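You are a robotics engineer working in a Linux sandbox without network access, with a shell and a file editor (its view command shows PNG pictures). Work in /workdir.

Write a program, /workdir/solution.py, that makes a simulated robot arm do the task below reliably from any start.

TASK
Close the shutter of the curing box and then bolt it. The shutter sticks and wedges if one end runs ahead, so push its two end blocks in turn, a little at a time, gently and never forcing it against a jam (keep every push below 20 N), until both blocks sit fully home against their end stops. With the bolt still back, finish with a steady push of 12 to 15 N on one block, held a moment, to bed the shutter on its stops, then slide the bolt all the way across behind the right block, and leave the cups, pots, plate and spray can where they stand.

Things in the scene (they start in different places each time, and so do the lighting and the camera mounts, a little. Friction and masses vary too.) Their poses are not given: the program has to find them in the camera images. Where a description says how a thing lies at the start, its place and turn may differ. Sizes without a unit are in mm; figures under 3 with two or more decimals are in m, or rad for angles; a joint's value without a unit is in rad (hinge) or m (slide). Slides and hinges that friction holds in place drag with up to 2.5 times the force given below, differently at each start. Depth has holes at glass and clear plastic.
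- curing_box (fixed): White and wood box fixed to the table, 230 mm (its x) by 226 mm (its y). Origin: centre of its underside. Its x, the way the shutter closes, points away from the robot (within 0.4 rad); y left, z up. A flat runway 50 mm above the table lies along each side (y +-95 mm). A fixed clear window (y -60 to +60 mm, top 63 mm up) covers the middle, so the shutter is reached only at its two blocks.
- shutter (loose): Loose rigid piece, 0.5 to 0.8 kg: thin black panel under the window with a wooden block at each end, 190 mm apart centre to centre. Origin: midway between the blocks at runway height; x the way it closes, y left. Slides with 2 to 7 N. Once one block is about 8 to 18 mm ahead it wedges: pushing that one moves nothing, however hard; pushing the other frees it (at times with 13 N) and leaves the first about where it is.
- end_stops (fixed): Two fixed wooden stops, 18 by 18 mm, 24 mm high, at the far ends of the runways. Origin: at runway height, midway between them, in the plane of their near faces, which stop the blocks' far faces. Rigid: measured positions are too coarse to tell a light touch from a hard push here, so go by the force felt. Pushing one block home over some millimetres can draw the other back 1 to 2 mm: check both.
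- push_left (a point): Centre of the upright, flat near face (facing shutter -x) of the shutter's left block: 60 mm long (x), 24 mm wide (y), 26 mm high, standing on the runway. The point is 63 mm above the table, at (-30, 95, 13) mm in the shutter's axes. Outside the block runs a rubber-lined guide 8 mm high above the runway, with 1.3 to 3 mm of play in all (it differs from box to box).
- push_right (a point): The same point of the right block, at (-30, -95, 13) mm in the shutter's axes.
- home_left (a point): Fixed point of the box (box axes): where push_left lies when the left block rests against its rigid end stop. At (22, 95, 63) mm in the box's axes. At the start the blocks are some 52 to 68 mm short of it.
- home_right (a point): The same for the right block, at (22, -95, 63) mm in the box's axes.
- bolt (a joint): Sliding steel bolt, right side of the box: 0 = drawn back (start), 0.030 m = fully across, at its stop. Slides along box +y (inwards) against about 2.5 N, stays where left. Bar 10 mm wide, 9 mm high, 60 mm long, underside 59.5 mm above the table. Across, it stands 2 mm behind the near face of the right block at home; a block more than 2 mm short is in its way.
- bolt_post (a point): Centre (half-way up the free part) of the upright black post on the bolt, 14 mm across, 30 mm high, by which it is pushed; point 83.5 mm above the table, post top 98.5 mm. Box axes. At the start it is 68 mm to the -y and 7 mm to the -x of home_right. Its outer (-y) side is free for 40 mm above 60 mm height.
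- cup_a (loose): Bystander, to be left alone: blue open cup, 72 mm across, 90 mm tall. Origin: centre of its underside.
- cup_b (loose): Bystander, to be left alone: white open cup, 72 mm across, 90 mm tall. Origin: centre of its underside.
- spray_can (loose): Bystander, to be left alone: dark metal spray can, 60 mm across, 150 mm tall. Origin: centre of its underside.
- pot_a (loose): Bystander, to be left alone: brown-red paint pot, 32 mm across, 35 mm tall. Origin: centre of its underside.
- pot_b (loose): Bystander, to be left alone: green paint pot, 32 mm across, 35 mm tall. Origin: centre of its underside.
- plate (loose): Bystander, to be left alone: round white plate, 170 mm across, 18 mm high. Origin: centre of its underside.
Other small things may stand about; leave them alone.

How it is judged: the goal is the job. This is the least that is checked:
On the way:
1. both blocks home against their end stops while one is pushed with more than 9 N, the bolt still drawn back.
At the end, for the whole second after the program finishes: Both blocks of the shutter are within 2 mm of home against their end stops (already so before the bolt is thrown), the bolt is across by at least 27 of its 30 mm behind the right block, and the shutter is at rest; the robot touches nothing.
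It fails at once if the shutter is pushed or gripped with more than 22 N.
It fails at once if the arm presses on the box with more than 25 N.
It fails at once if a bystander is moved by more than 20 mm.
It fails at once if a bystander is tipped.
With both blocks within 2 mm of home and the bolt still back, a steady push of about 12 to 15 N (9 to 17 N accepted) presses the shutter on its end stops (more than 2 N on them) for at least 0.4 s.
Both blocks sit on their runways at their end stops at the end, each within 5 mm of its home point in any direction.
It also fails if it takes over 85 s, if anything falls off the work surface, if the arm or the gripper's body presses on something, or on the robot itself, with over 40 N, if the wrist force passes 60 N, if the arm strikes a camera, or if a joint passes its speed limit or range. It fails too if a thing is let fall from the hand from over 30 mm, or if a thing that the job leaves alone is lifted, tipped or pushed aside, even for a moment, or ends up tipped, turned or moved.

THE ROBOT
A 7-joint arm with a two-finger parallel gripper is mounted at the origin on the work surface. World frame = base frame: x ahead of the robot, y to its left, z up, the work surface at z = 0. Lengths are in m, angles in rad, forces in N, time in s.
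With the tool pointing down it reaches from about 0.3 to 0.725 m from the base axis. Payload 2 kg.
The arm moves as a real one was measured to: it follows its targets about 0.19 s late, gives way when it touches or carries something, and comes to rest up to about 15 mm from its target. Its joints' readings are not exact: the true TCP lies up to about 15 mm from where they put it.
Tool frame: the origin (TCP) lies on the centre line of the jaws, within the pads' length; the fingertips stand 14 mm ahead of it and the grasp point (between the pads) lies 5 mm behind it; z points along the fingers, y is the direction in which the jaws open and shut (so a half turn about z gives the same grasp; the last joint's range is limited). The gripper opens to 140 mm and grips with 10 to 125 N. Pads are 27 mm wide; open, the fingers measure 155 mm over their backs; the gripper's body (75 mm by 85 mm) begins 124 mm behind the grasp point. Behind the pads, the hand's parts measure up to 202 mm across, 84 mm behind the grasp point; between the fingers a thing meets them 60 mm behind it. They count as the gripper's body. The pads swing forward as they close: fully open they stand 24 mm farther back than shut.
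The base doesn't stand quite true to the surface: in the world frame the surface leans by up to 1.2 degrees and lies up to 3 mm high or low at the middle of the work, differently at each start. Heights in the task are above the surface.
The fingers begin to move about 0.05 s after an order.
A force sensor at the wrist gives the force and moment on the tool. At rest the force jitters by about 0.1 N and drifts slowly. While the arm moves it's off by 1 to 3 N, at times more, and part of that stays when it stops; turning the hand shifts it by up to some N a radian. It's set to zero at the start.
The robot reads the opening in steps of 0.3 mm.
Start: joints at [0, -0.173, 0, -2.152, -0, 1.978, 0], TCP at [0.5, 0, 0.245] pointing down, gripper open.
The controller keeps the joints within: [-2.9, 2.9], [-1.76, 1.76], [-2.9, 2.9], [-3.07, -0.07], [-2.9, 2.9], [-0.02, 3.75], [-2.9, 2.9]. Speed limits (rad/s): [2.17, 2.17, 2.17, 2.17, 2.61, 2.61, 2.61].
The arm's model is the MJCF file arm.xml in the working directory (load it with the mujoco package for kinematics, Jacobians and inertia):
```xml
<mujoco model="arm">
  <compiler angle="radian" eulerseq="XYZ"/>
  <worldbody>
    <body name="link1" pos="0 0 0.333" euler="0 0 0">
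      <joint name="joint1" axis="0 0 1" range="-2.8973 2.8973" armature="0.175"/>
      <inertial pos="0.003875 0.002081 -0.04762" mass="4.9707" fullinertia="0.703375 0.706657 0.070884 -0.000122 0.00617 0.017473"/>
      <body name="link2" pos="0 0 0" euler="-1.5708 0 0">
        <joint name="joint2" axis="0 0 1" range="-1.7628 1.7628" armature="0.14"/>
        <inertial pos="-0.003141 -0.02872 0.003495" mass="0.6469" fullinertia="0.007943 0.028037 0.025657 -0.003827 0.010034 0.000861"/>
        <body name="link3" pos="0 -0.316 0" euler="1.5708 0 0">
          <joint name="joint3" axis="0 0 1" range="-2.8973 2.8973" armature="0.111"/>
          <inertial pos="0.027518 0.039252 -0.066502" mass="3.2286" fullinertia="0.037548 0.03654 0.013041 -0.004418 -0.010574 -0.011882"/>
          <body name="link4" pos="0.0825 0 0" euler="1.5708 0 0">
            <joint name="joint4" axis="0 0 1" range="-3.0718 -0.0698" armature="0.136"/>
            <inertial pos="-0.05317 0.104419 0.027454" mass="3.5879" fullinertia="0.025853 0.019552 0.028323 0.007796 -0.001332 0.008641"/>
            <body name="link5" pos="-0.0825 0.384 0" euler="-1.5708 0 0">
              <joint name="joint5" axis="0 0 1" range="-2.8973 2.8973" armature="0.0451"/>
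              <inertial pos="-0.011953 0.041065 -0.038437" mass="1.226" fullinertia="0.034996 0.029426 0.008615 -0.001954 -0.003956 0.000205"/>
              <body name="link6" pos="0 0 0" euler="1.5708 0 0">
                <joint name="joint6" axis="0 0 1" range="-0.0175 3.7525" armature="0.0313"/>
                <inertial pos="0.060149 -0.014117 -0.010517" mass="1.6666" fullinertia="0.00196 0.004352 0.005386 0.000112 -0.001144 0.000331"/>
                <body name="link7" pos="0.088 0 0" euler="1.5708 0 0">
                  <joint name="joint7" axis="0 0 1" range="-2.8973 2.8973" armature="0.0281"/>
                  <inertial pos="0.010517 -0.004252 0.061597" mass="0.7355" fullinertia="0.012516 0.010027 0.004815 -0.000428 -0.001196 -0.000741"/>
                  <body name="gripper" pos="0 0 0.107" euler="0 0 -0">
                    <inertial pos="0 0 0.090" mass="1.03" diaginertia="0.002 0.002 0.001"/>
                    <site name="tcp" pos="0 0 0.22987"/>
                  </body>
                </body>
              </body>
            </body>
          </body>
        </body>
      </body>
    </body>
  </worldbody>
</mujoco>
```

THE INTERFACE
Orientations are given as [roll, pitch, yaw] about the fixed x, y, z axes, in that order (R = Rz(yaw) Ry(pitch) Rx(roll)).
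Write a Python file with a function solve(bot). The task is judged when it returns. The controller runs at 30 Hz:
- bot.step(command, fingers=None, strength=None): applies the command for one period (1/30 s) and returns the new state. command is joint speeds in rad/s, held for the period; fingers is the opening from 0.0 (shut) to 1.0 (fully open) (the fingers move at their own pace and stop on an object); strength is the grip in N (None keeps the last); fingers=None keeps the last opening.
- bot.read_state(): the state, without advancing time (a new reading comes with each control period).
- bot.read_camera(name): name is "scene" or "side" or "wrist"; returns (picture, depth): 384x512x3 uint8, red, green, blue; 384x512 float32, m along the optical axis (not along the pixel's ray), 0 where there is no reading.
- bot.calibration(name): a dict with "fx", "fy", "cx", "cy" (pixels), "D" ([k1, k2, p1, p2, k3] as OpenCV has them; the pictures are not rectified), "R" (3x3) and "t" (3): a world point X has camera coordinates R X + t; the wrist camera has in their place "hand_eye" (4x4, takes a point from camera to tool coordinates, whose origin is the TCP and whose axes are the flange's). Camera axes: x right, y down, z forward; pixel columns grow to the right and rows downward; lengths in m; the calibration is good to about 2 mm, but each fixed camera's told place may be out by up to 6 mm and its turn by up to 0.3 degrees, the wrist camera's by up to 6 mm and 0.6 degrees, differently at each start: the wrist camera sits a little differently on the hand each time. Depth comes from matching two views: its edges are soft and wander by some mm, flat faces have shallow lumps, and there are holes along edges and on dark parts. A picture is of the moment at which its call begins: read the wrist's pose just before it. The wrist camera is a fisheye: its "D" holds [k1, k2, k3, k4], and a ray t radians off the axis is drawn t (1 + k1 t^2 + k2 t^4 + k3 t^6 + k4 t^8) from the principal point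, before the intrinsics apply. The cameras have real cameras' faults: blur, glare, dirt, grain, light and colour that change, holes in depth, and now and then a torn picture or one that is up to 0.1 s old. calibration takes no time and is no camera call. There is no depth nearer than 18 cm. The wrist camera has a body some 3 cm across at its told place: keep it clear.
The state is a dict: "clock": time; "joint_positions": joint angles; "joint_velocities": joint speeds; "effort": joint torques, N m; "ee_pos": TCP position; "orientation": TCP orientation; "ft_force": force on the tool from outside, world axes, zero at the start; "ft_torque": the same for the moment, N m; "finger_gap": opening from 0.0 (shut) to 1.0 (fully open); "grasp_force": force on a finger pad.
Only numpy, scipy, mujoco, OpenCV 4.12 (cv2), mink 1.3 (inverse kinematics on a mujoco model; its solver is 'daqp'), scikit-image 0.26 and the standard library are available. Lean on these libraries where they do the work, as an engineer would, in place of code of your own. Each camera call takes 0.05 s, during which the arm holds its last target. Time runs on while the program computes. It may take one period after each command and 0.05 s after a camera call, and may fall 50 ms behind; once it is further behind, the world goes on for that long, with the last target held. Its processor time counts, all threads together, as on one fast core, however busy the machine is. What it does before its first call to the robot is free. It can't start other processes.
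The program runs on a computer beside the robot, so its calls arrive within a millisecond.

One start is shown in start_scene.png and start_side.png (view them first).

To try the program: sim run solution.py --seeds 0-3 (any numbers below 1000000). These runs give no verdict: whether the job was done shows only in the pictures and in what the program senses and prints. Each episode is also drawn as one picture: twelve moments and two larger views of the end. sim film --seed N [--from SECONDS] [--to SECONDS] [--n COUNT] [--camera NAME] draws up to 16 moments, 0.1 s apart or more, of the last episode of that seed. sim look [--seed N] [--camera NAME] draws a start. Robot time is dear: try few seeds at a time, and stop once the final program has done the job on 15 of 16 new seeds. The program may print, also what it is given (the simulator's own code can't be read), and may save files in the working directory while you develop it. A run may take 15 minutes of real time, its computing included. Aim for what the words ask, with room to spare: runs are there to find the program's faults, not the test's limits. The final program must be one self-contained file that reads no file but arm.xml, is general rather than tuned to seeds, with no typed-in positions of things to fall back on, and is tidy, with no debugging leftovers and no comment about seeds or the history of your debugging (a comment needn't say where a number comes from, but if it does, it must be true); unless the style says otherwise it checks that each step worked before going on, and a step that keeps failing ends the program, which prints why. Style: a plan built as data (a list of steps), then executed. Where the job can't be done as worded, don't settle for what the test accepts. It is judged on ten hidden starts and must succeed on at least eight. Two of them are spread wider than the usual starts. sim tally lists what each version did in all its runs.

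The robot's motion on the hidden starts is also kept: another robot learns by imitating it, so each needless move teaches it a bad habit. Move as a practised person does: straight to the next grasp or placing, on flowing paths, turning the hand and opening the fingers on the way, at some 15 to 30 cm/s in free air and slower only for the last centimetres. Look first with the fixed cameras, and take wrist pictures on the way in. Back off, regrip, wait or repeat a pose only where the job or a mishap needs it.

View /workdir/start_scene.png

View /workdir/start_side.png

```bash
cd /workdir; ls -la; sim --help; sim run --help; sim look --help; sim film --help; nproc
```

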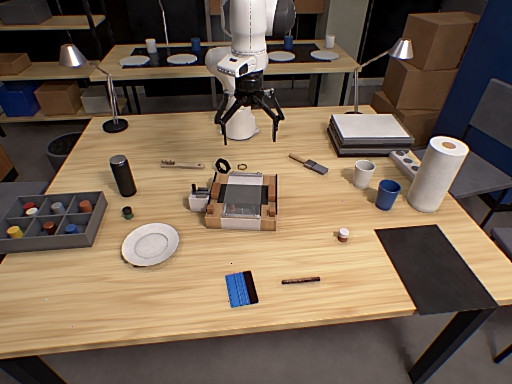

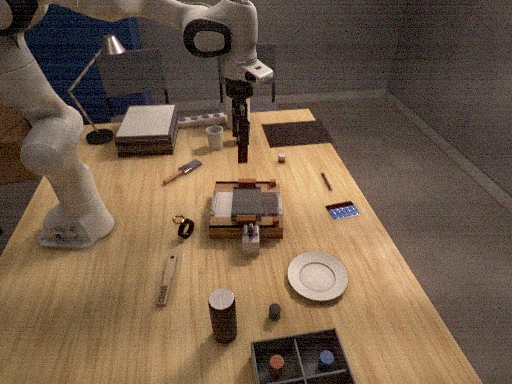

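```text
total 696
drwxr-xr-x  3 agent agent   4096 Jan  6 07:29 .
drwxr-xr-x 23 root  root    4096 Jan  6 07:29 ..
-rw-r--r--  1 agent agent   2534 Jan  1  1970 arm.xml
drwxr-xr-x  2 agent agent   4096 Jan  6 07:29 pics
-rw-r--r--  1 agent agent 259098 Jan  1  1970 start_scene.png
-rw-r--r--  1 agent agent 430808 Jan  1  1970 start_side.png
usage: sim [-h] {run,look,film,tally} ...

positional arguments:
  {run,look,film,tally}

options:
  -h, --help            show this help message and exit
usage: sim run [-h] [--seeds SEEDS] [--film] program

positional arguments:
  program

options:
  -h, --help     show this help message and exit
  --seeds SEEDS
  --film
usage: sim look [-h] [--seed SEED] [--camera CAMERA]

options:
  -h, --help       show this help message and exit
  --seed SEED
  --camera CAMERA
usage: sim film [-h] [--seed SEED] [--from START] [--to STOP] [--n N]
                [--camera CAMERA]

options:
  -h, --help       show this help message and exit
  --seed SEED
  --from START
  --to STOP
  --n N
  --camera CAMERA
4
```

```bash
cd /workdir; mkdir -p dev data; cat > dev/grab.py <<'E'
import numpy as np, pickle, time, os
def solve(bot):
    d={'state':bot.read_state()}
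    for n in ('scene','side','wrist'):
        d[n]=[bot.read_camera(n) for _ in range(2)]
        d[n+'_cal']=bot.calibration(n)
    k=len([f for f in os.listdir('/workdir/data') if f.startswith('g')])
    pickle.dump(d,open('/workdir/data/g%d_%d.pkl'%(k,int(time.time()*1000)%100000),'wb'))
    print(d['state']); 
    for n in ('scene','side','wrist'): print(n,d[n+'_cal'])
E
time sim run dev/grab.py --seeds 0-0; ls data pics
```

```text
seed 0: ran (1.6 s)
  peaks (forces smoothed over 0.04 s; joint_speed as a share of its limit): {'wrist_N': 0.08, 'joint_speed': 0.0}
  printed:
    {'clock': 0.0, 'joint_positions': array([-2.74411763e-05, -1.73894260e-01,  5.38388524e-05, -2.15067859e+00,
           -2.62450885e-06,  1.97858608e+00,  5.19231839e-05]), 'joint_velocities': array([-1.03159155e-03, -4.25454674e-04, -5.58590477e-04,  3.39545322e-04,
            9.91110934e-04,  1.13052775e-03,  3.23387420e-05]), 'effort': array([ -0.29150979, -25.36333586,  -0.51846948,  23.61337783,
             0.63027301,   2.44974465,  -0.06498664]), 'ee_pos': array([5.00555624e-01, 1.12761042e-05, 2.45943377e-01]), 'orientation': array([ 3.14158102e+00, -1.80174692e-03, -2.52799488e-05]), 'ft_force': array([0., 0., 0.]), 'ft_torque': array([-0.00298828, -0.00193293, -0.00449484]), 'grasp_force': 0.0, 'finger_gap': 1.0000571428571428}
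    scene {'fx': 313.136, 'fy': 312.77600000000007, 'cx': 255.148, 'cy': 190.724, 'D': array([-0.05472,  0.0615 ,  0.0004 ,  0.00075, -0.02051]), 'R': array([[ 0.11840944,  0.99282655,  0.01657249],
           [ 0.6781888 , -0.06867093, -0.73167224],
           [-0.72528557,  0.09787618, -0.68145513]]), 't': array([-0.07589545, -0.32211378,  1.46632334])}
    side {'fx': 345.12, 'fy': 344.74666666666667, 'cx': 263.21733333333333, 'cy': 191.98, 'D': array([-5.457e-02,  6.415e-02,  2.800e-04, -1.000e-05, -2.073e-02]), 'R': array([[ 0.98570179, -0.168447  ,  0.00419329],
           [-0.09929741, -0.60080483, -0.79320463],
           [ 0.13613228,  0.78144684, -0.60894075]]), 't': array([-0.56398304,  0.11659636,  1.11307661])}
    wrist {'fx': 335.44000000000005, 'fy': 335.20000000000005, 'cx': 255.5, 'cy': 191.5, 'D': array([-0.012,  0.   ,  0.   ,  0.   ]), 'hand_eye': array([[ 2.11491909e-04,  9.78508861e-01,  2.06204667e-01,
            -6.80484670e-02],
           [-9.99999785e-01,  3.34842710e-04, -5.63298095e-04,
             5.35883697e-03],
           [-6.20238306e-04, -2.06204503e-01,  9.78508722e-01,
            -2.09914665e-01],
           [ 0.00000000e+00,  0.00000000e+00,  0.00000000e+00,
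             1.00000000e+00]])}
1 run
data:
g0_55360.pkl

pics:

real	0m5.152s
user	0m0.031s
sys	0m0.000s
```

```bash
cd /workdir; sim run dev/grab.py --seeds 1-7 | grep -v '^ '; ls data pics; cat > dev/v.py <<'E'
import pickle,glob,cv2,numpy as np
f=sorted(glob.glob('data/g*'))
d=pickle.load(open(f[0],'rb'))
rows=[]
for n in ('scene','side','wrist'):
    im,de=d[n][0]
    dc=cv2.applyColorMap(np.clip((de-(0.25 if n=='wrist' else 0.7))/(0.3 if n=='wrist' else 0.8)*255,0,255).astype(np.uint8),cv2.COLORMAP_TURBO); dc[de==0]=0
    rows.append(np.hstack([im[:,:,::-1],dc]))
cv2.imwrite('dev/o.png',np.vstack(rows))
ims=[pickle.load(open(x,'rb'))['wrist'][0][0][:,:,::-1] for x in f[:8]]
cv2.imwrite('dev/o2.png',np.vstack([np.hstack(ims[:3]),np.hstack(ims[3:6]),np.hstack(ims[6:8]+[ims[0]*0])]))
E
python dev/v.py
```

View /workdir/dev/o.png

View /workdir/dev/o2.png

```text
seed 1: ran (1.6 s)
seed 2: ran (1.6 s)
seed 3: ran (1.6 s)
seed 4: ran (1.6 s)
seed 5: ran (1.6 s)
seed 6: ran (1.6 s)
seed 7: ran (1.6 s)
7 run
data:
g0_55360.pkl
g1_69388.pkl
g2_69658.pkl
g3_69710.pkl
g4_69724.pkl
g5_75025.pkl
g6_75060.pkl
g7_75099.pkl

pics:
```

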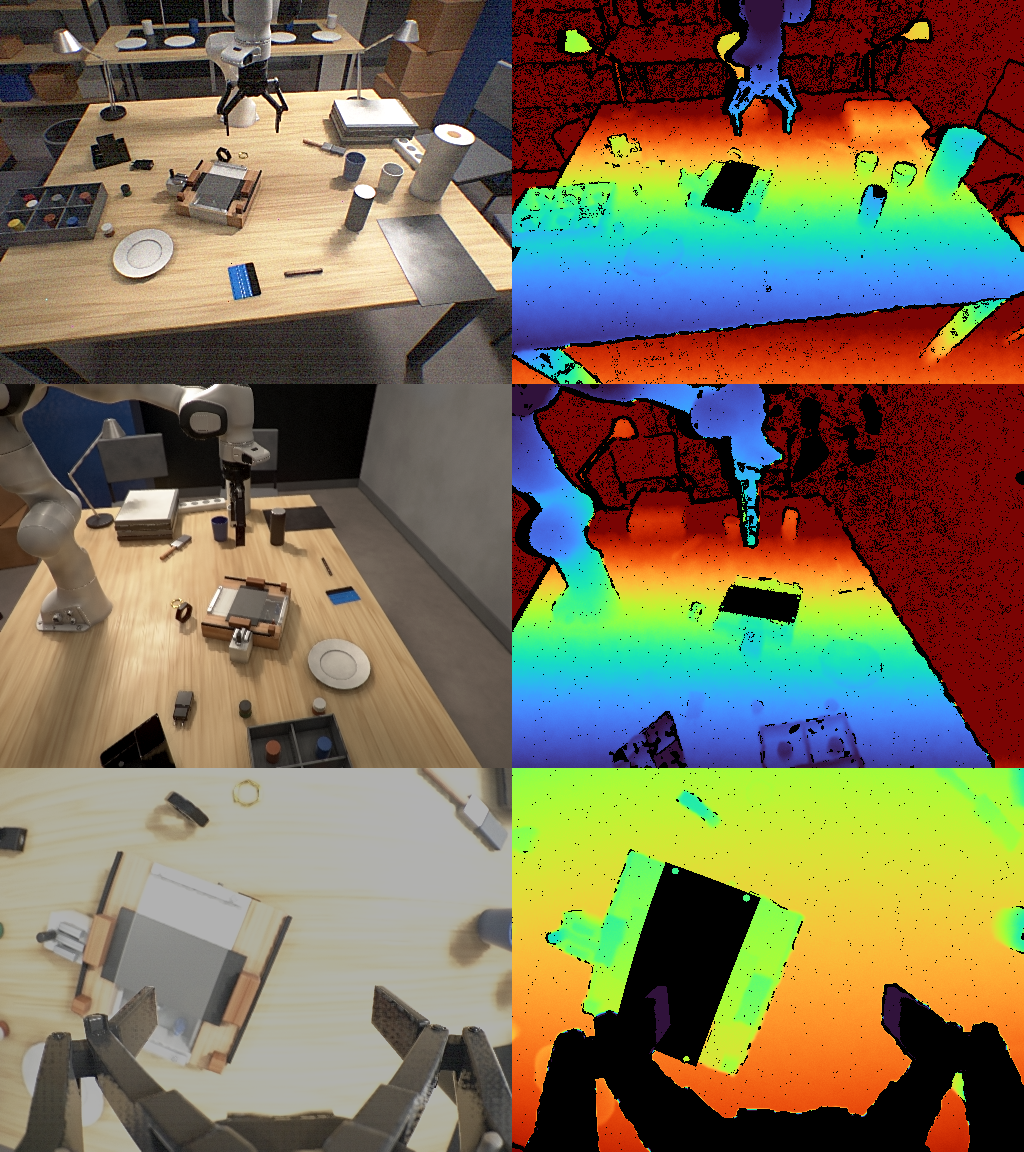

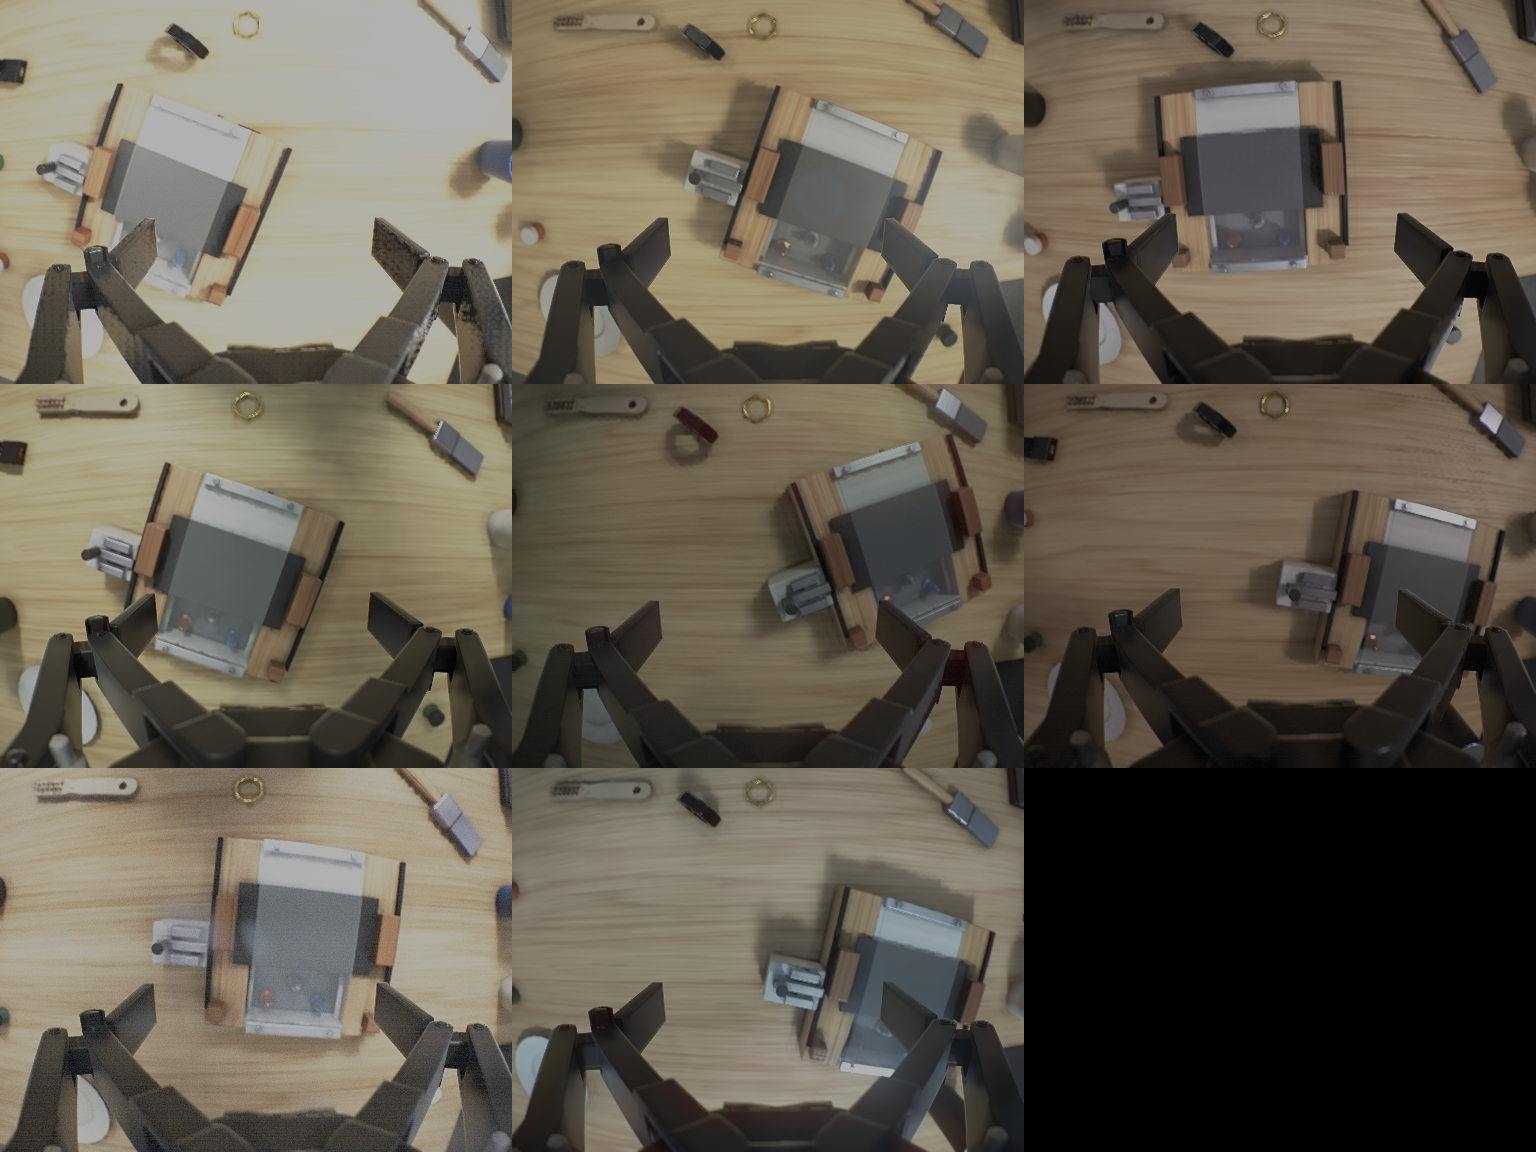

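```bash
cd /workdir; cat > dev/c.py <<'E'
import pickle,glob,cv2,numpy as np
from scipy.spatial.transform import Rotation as Ro
def rays(cal,fish):
    K=np.array([[cal['fx'],0,cal['cx']],[0,cal['fy'],cal['cy']],[0,0,1]])
    u,v=np.meshgrid(np.arange(512.),np.arange(384.)); p=np.stack([u,v],-1).reshape(-1,1,2)
    q=(cv2.fisheye.undistortPoints(p,K,cal['D']) if fish else cv2.undistortPoints(p,K,cal['D'])).reshape(384,512,2)
    return np.dstack([q,np.ones((384,512))])
def cloud(d,n,i=0):
    cal=d[n+'_cal']; im,de=d[n][i]; P=rays(cal,n=='wrist')*de[...,None]
    if n=='wrist':
        T=np.eye(4);T[:3,:3]=Ro.from_euler('xyz',d['state']['orientation']).as_matrix();T[:3,3]=d['state']['ee_pos']
        T=T@cal['hand_eye']; W=P@T[:3,:3].T+T[:3,3]
    else: W=(P-cal['t'])@cal['R']
    return W[de>0],im[de>0]
def plane(W):
    m=(abs(W[:,2])<.03)&(W[:,0]>.25)&(W[:,0]<.85)&(abs(W[:,1])<.35); Q=W[m]; k=np.ones(len(Q),bool)
    for t in(.012,.006,.004,.003,.003):
        A=np.c_[Q[:,:2],np.ones(len(Q))]; c=np.linalg.lstsq(A[k],Q[k,2],rcond=None)[0]; r=Q[:,2]-A@c;k=abs(r)<t
    return c,r[k].std()
if __name__=='__main__':
  rows=[]
  for f in sorted(glob.glob('data/g*')):
    d=pickle.load(open(f,'rb')); r=[]
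    for n in('scene','side','wrist'):
        W,C=cloud(d,n); c,s=plane(W); print(f,n,c.round(4),(c@[.55,0,1]).round(4),s.round(4))
        h=W[:,2]-W[:,:2]@c[:2]-c[2]
        I=np.zeros((400,500,3),np.uint8); k=np.argsort(h); k=k[h[k]<.13]
        a=((W[k,0]-.33)*1000).astype(int);b=((W[k,1]+.25)*1000).astype(int)
        col=cv2.applyColorMap(np.clip(h[k]/.1*255,0,255).astype(np.uint8)[:,None],cv2.COLORMAP_TURBO)[:,0]
        for da in range(2):
          for db in range(2):
            ok=(a+da>=0)&(a+da<400)&(b+db>=0)&(b+db<500); I[a[ok]+da,b[ok]+db]=col[ok]
        r.append(I)
    rows.append(np.hstack(r))
  cv2.imwrite('dev/o.png',np.vstack(rows[:4]))
E
python dev/c.py
```

View /workdir/dev/o.png

```text
data/g0_55360.pkl scene [-0.0027  0.0145  0.0093] 0.0079 0.0016
data/g0_55360.pkl side [-0.0042  0.0144  0.0015] -0.0008 0.0016
data/g0_55360.pkl wrist [ 0.0271 -0.0023 -0.0008] 0.0141 0.0009
data/g1_69388.pkl scene [ 0.0047  0.0193 -0.0039] -0.0014 0.0016
data/g1_69388.pkl side [ 0.0102  0.0136 -0.0043] 0.0013 0.0016
data/g1_69388.pkl wrist [ 0.029   0.013  -0.0108] 0.0052 0.0009
data/g2_69658.pkl scene [ 0.0213  0.0037 -0.0142] -0.0025 0.0016
data/g2_69658.pkl side [ 0.0204  0.     -0.018 ] -0.0068 0.0016
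data/g2_69658.pkl wrist [ 0.0481 -0.004  -0.0185] 0.008 0.0009
data/g3_69710.pkl scene [-0.0141 -0.0019  0.0164] 0.0087 0.0016
data/g3_69710.pkl side [-0.0139  0.001   0.0085] 0.0008 0.0016
data/g3_69710.pkl wrist [ 0.0168 -0.0103 -0.0015] 0.0078 0.0009
data/g4_69724.pkl scene [-0.0145 -0.0002  0.007 ] -0.001 0.0016
data/g4_69724.pkl side [-0.0171 -0.0048  0.0072] -0.0022 0.0016
data/g4_69724.pkl wrist [ 0.0113 -0.0083  0.0024] 0.0086 0.0009
data/g5_75025.pkl scene [-0.0013  0.0145  0.0057] 0.005 0.0016
data/g5_75025.pkl side [0.0002 0.0192 0.0002] 0.0003 0.0016
data/g5_75025.pkl wrist [ 0.0248  0.0124 -0.0071] 0.0065 0.0009
data/g6_75060.pkl scene [-0.0118  0.0026  0.0099] 0.0034 0.0016
data/g6_75060.pkl side [-0.0101  0.0024  0.0108] 0.0052 0.0016
data/g6_75060.pkl wrist [ 0.0143 -0.0049  0.0077] 0.0155 0.0009
data/g7_75099.pkl scene [0.0068 0.0181 0.0009] 0.0046 0.0016
data/g7_75099.pkl side [ 0.0079  0.0171 -0.0082] -0.0038 0.0016
data/g7_75099.pkl wrist [ 0.0407  0.0136 -0.0114] 0.011 0.0009
```

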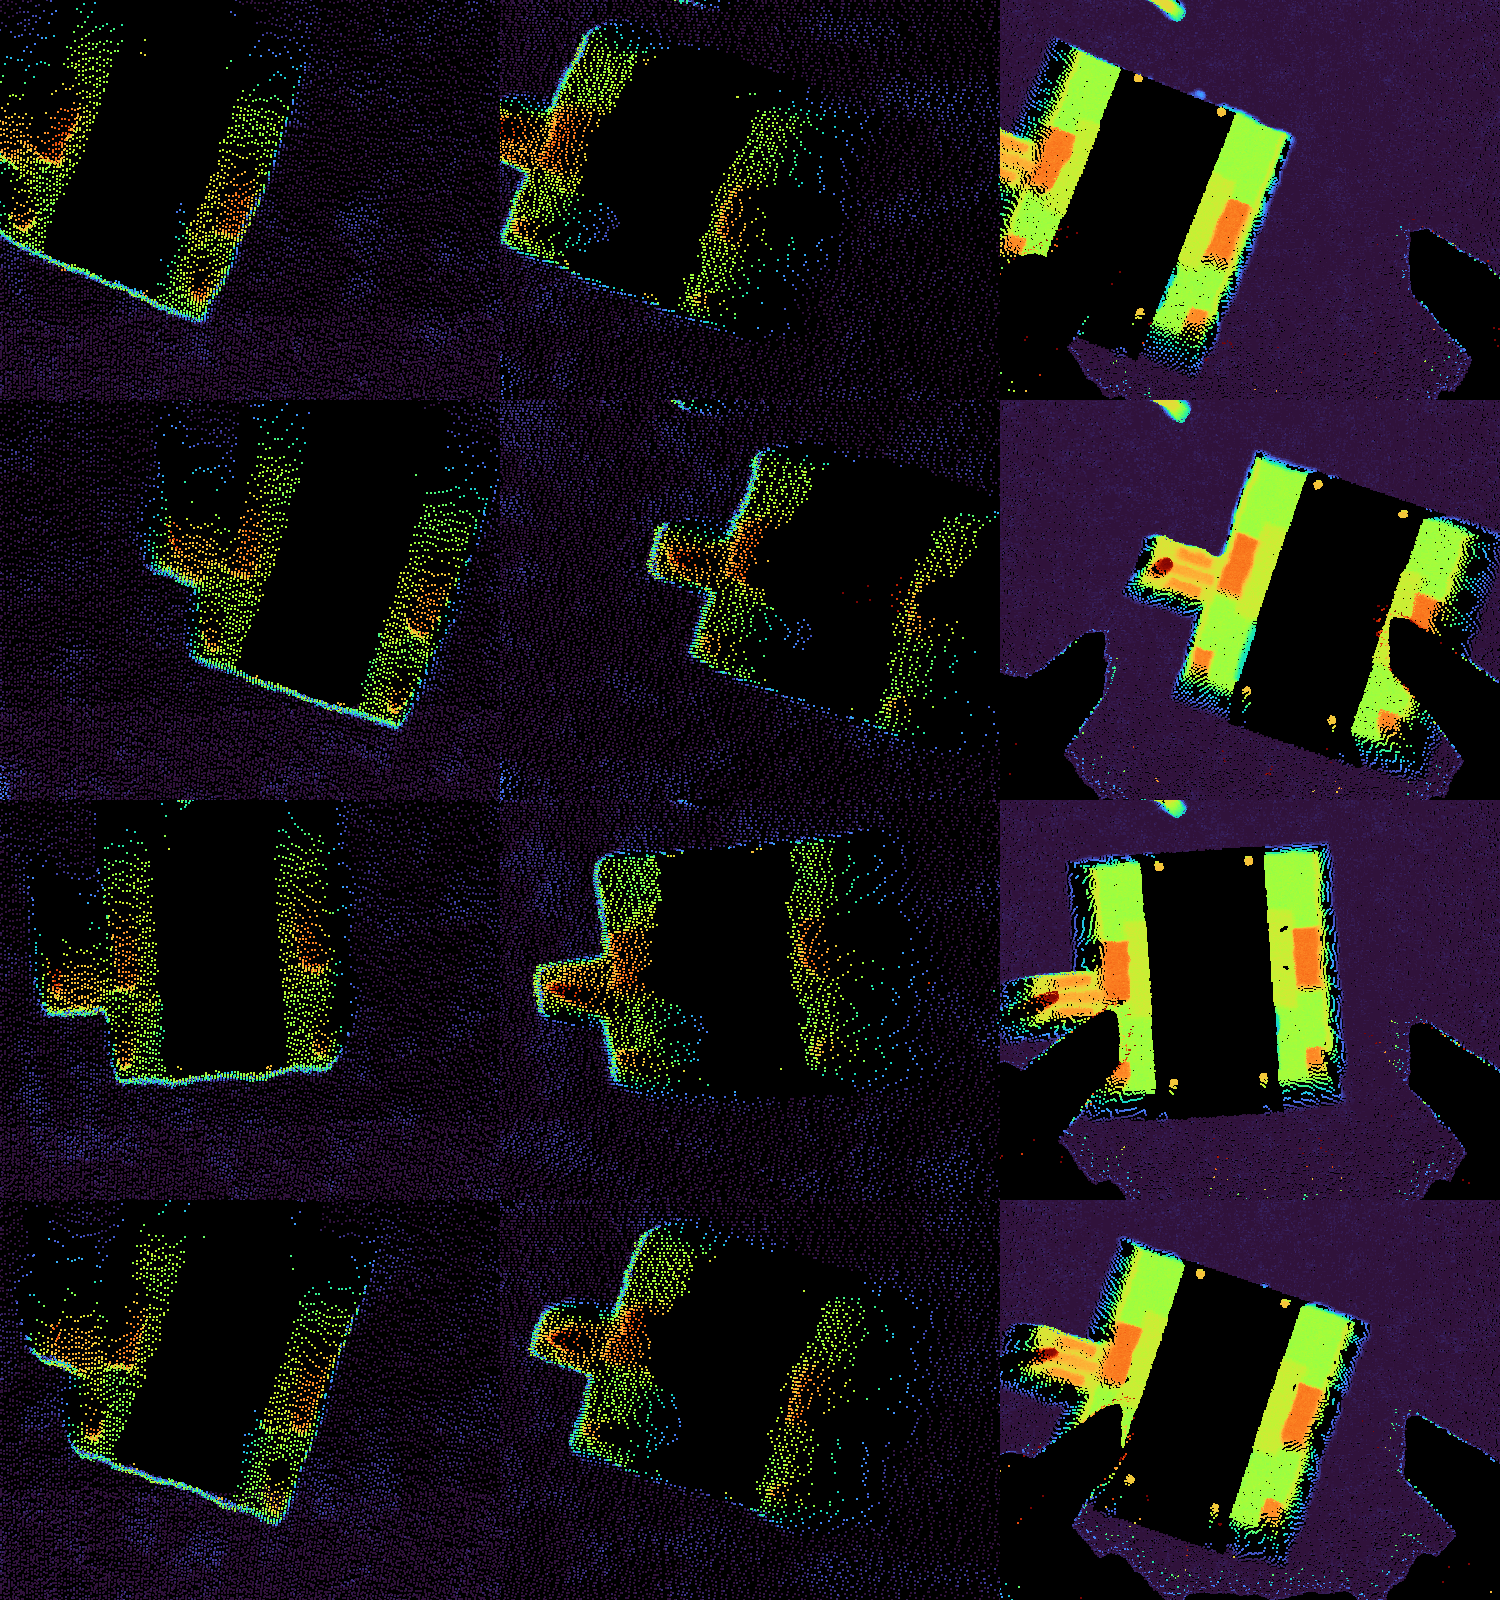

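```bash
cd /workdir; cat > dev/coarse.py <<'E'
import sys; sys.path.insert(0,'/workdir/dev')
from c import *
import time
CELL=.005
def template(yaw):
    g=(np.arange(-44,45))*CELL; X,Y=np.meshgrid(g,g,indexing='ij'); c,s=np.cos(yaw),np.sin(yaw)
    x,y=c*X+s*Y,-s*X+c*Y
    deck=((abs(x)<.115)&(abs(y)<.113)&(abs(y)>.06))|((abs(x-.015)<.025)&(y<-.113)&(y>-.18))
    win=(abs(x)<.11)&(abs(y)<.055)
    box=((abs(x)<.12)&(abs(y)<.118))|((abs(x-.015)<.03)&(y<0)&(y>-.185))
    ring=(abs(x)<.145)&(abs(y)<.145)&~box
    return np.float32(deck*1.-win*1.-ring*1.),np.float32(-1.*(deck|win))
def coarse(d,names=('scene','side')):
    hi=np.zeros((180,220),np.float32);lo=hi.copy()
    for n in names:
        W,_=cloud(d,n);c,s=plane(W);h=W[:,2]-W[:,:2]@c[:2]-c[2]
        i=np.round((W[:,0]-.1)/CELL).astype(int);j=np.round((W[:,1]+.55)/CELL).astype(int);ok=(i>=0)&(i<180)&(j>=0)&(j<220)
        a=ok&(h>.038)&(h<.09);hi[i[a],j[a]]=1;a=ok&(abs(h)<.01);lo[i[a],j[a]]=1
    best=[]
    for yaw in np.arange(-.6,.61,.03):
        t,u=template(yaw);r=cv2.matchTemplate(hi,t,cv2.TM_CCORR)+cv2.matchTemplate(lo,u,cv2.TM_CCORR)
        i,j=np.unravel_index(r.argmax(),r.shape);best.append((r.max(),.1+(i+44)*CELL,-.55+(j+44)*CELL,yaw))
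    return np.array(max(best))
if __name__=='__main__':
  out=[]
  for f in sorted(glob.glob('data/g*')):
    d=pickle.load(open(f,'rb')); a=coarse(d);b=coarse(d,('wrist',));print(a.round(3),coarse(d,('scene',)).round(3),coarse(d,('side',)).round(3),b.round(3))
    W,C=cloud(d,'wrist');c,s=plane(W);h=W[:,2]-W[:,:2]@c[:2]-c[2]
    cs,sn=np.cos(b[3]),np.sin(b[3]);Q=W[:,:2]-b[1:3];x=cs*Q[:,0]+sn*Q[:,1];y=-sn*Q[:,0]+cs*Q[:,1]
    k=np.argsort(h);k=k[h[k]<.12];I=np.zeros((560,720,3),np.uint8)
    col=cv2.applyColorMap(np.clip((h[k]-.04)/.06*255,0,255).astype(np.uint8)[:,None],cv2.COLORMAP_TURBO)[:,0]
    A=((x[k]+.14)*2000).astype(int);B=((y[k]+.22)*2000).astype(int)
    for da in range(3):
      for db in range(3):
        ok=(A+da>=0)&(A+da<560)&(B+db>=0)&(B+db<720); I[A[ok]+da,B[ok]+db]=col[ok]
    for v in range(-200,141,20):
        cv2.putText(I,str(v),((v+220)*2-10,12),0,.35,(255,255,255));cv2.line(I,((v+220)*2,14),((v+220)*2,24),(255,255,255))
        cv2.putText(I,str(v),(0,(v+140)*2+4),0,.35,(255,255,255))
    out.append(I)
  cv2.imwrite('dev/o.png',np.vstack([np.hstack([out[1],out[2]]),np.hstack([out[3],out[6]])]))
E
python dev/coarse.py
```

View /workdir/dev/o.png

```text
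[ 8.22e+02  5.05e-01 -1.05e-01 -3.90e-01] [ 7.49e+02  5.00e-01 -1.10e-01 -3.90e-01] [ 7.26e+02  5.10e-01 -1.00e-01 -3.90e-01] [ 9.98e+02  5.30e-01 -1.15e-01 -3.90e-01]
[ 8.81e+02  5.15e-01  8.50e-02 -3.30e-01] [ 7.76e+02  5.15e-01  8.00e-02 -3.30e-01] [ 6.03e+02  5.20e-01  8.50e-02 -3.30e-01] [ 9.51e+02  5.35e-01  7.50e-02 -3.30e-01]
[ 8.76e+02  4.90e-01 -3.00e-02  6.00e-02] [ 7.65e+02  4.90e-01 -3.00e-02  6.00e-02] [ 6.99e+02  4.95e-01 -3.00e-02  6.00e-02] [ 9.93e+02  5.05e-01 -4.00e-02  6.00e-02]
[ 8.63e+02  5.05e-01 -3.50e-02 -3.30e-01] [ 7.30e+02  5.05e-01 -4.00e-02 -3.30e-01] [ 6.80e+02  5.05e-01 -3.50e-02 -3.30e-01] [ 9.29e+02  5.25e-01 -4.50e-02 -3.30e-01]
[7.80e+02 4.55e-01 1.80e-01 3.60e-01] [6.67e+02 4.60e-01 1.80e-01 3.60e-01] [5.15e+02 4.60e-01 1.75e-01 3.30e-01] [9.74e+02 4.75e-01 1.70e-01 3.60e-01]
[ 8.26e+02  5.35e-01  1.80e-01 -1.80e-01] [ 7.54e+02  5.40e-01  1.75e-01 -1.80e-01] [ 4.79e+02  5.35e-01  1.85e-01 -1.80e-01] [ 8.06e+02  5.45e-01  1.80e-01 -1.80e-01]
[ 8.73e+02  4.80e-01  6.00e-02 -9.00e-02] [ 7.57e+02  4.80e-01  6.00e-02 -9.00e-02] [ 5.90e+02  4.85e-01  6.00e-02 -1.20e-01] [ 9.96e+02  4.95e-01  5.50e-02 -9.00e-02]
[ 7.93e+02  5.50e-01  1.85e-01 -2.40e-01] [ 7.83e+02  5.45e-01  1.85e-01 -2.10e-01] [ 4.45e+02  5.45e-01  1.95e-01 -2.10e-01] [ 7.95e+02  5.65e-01  1.75e-01 -2.10e-01]
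```

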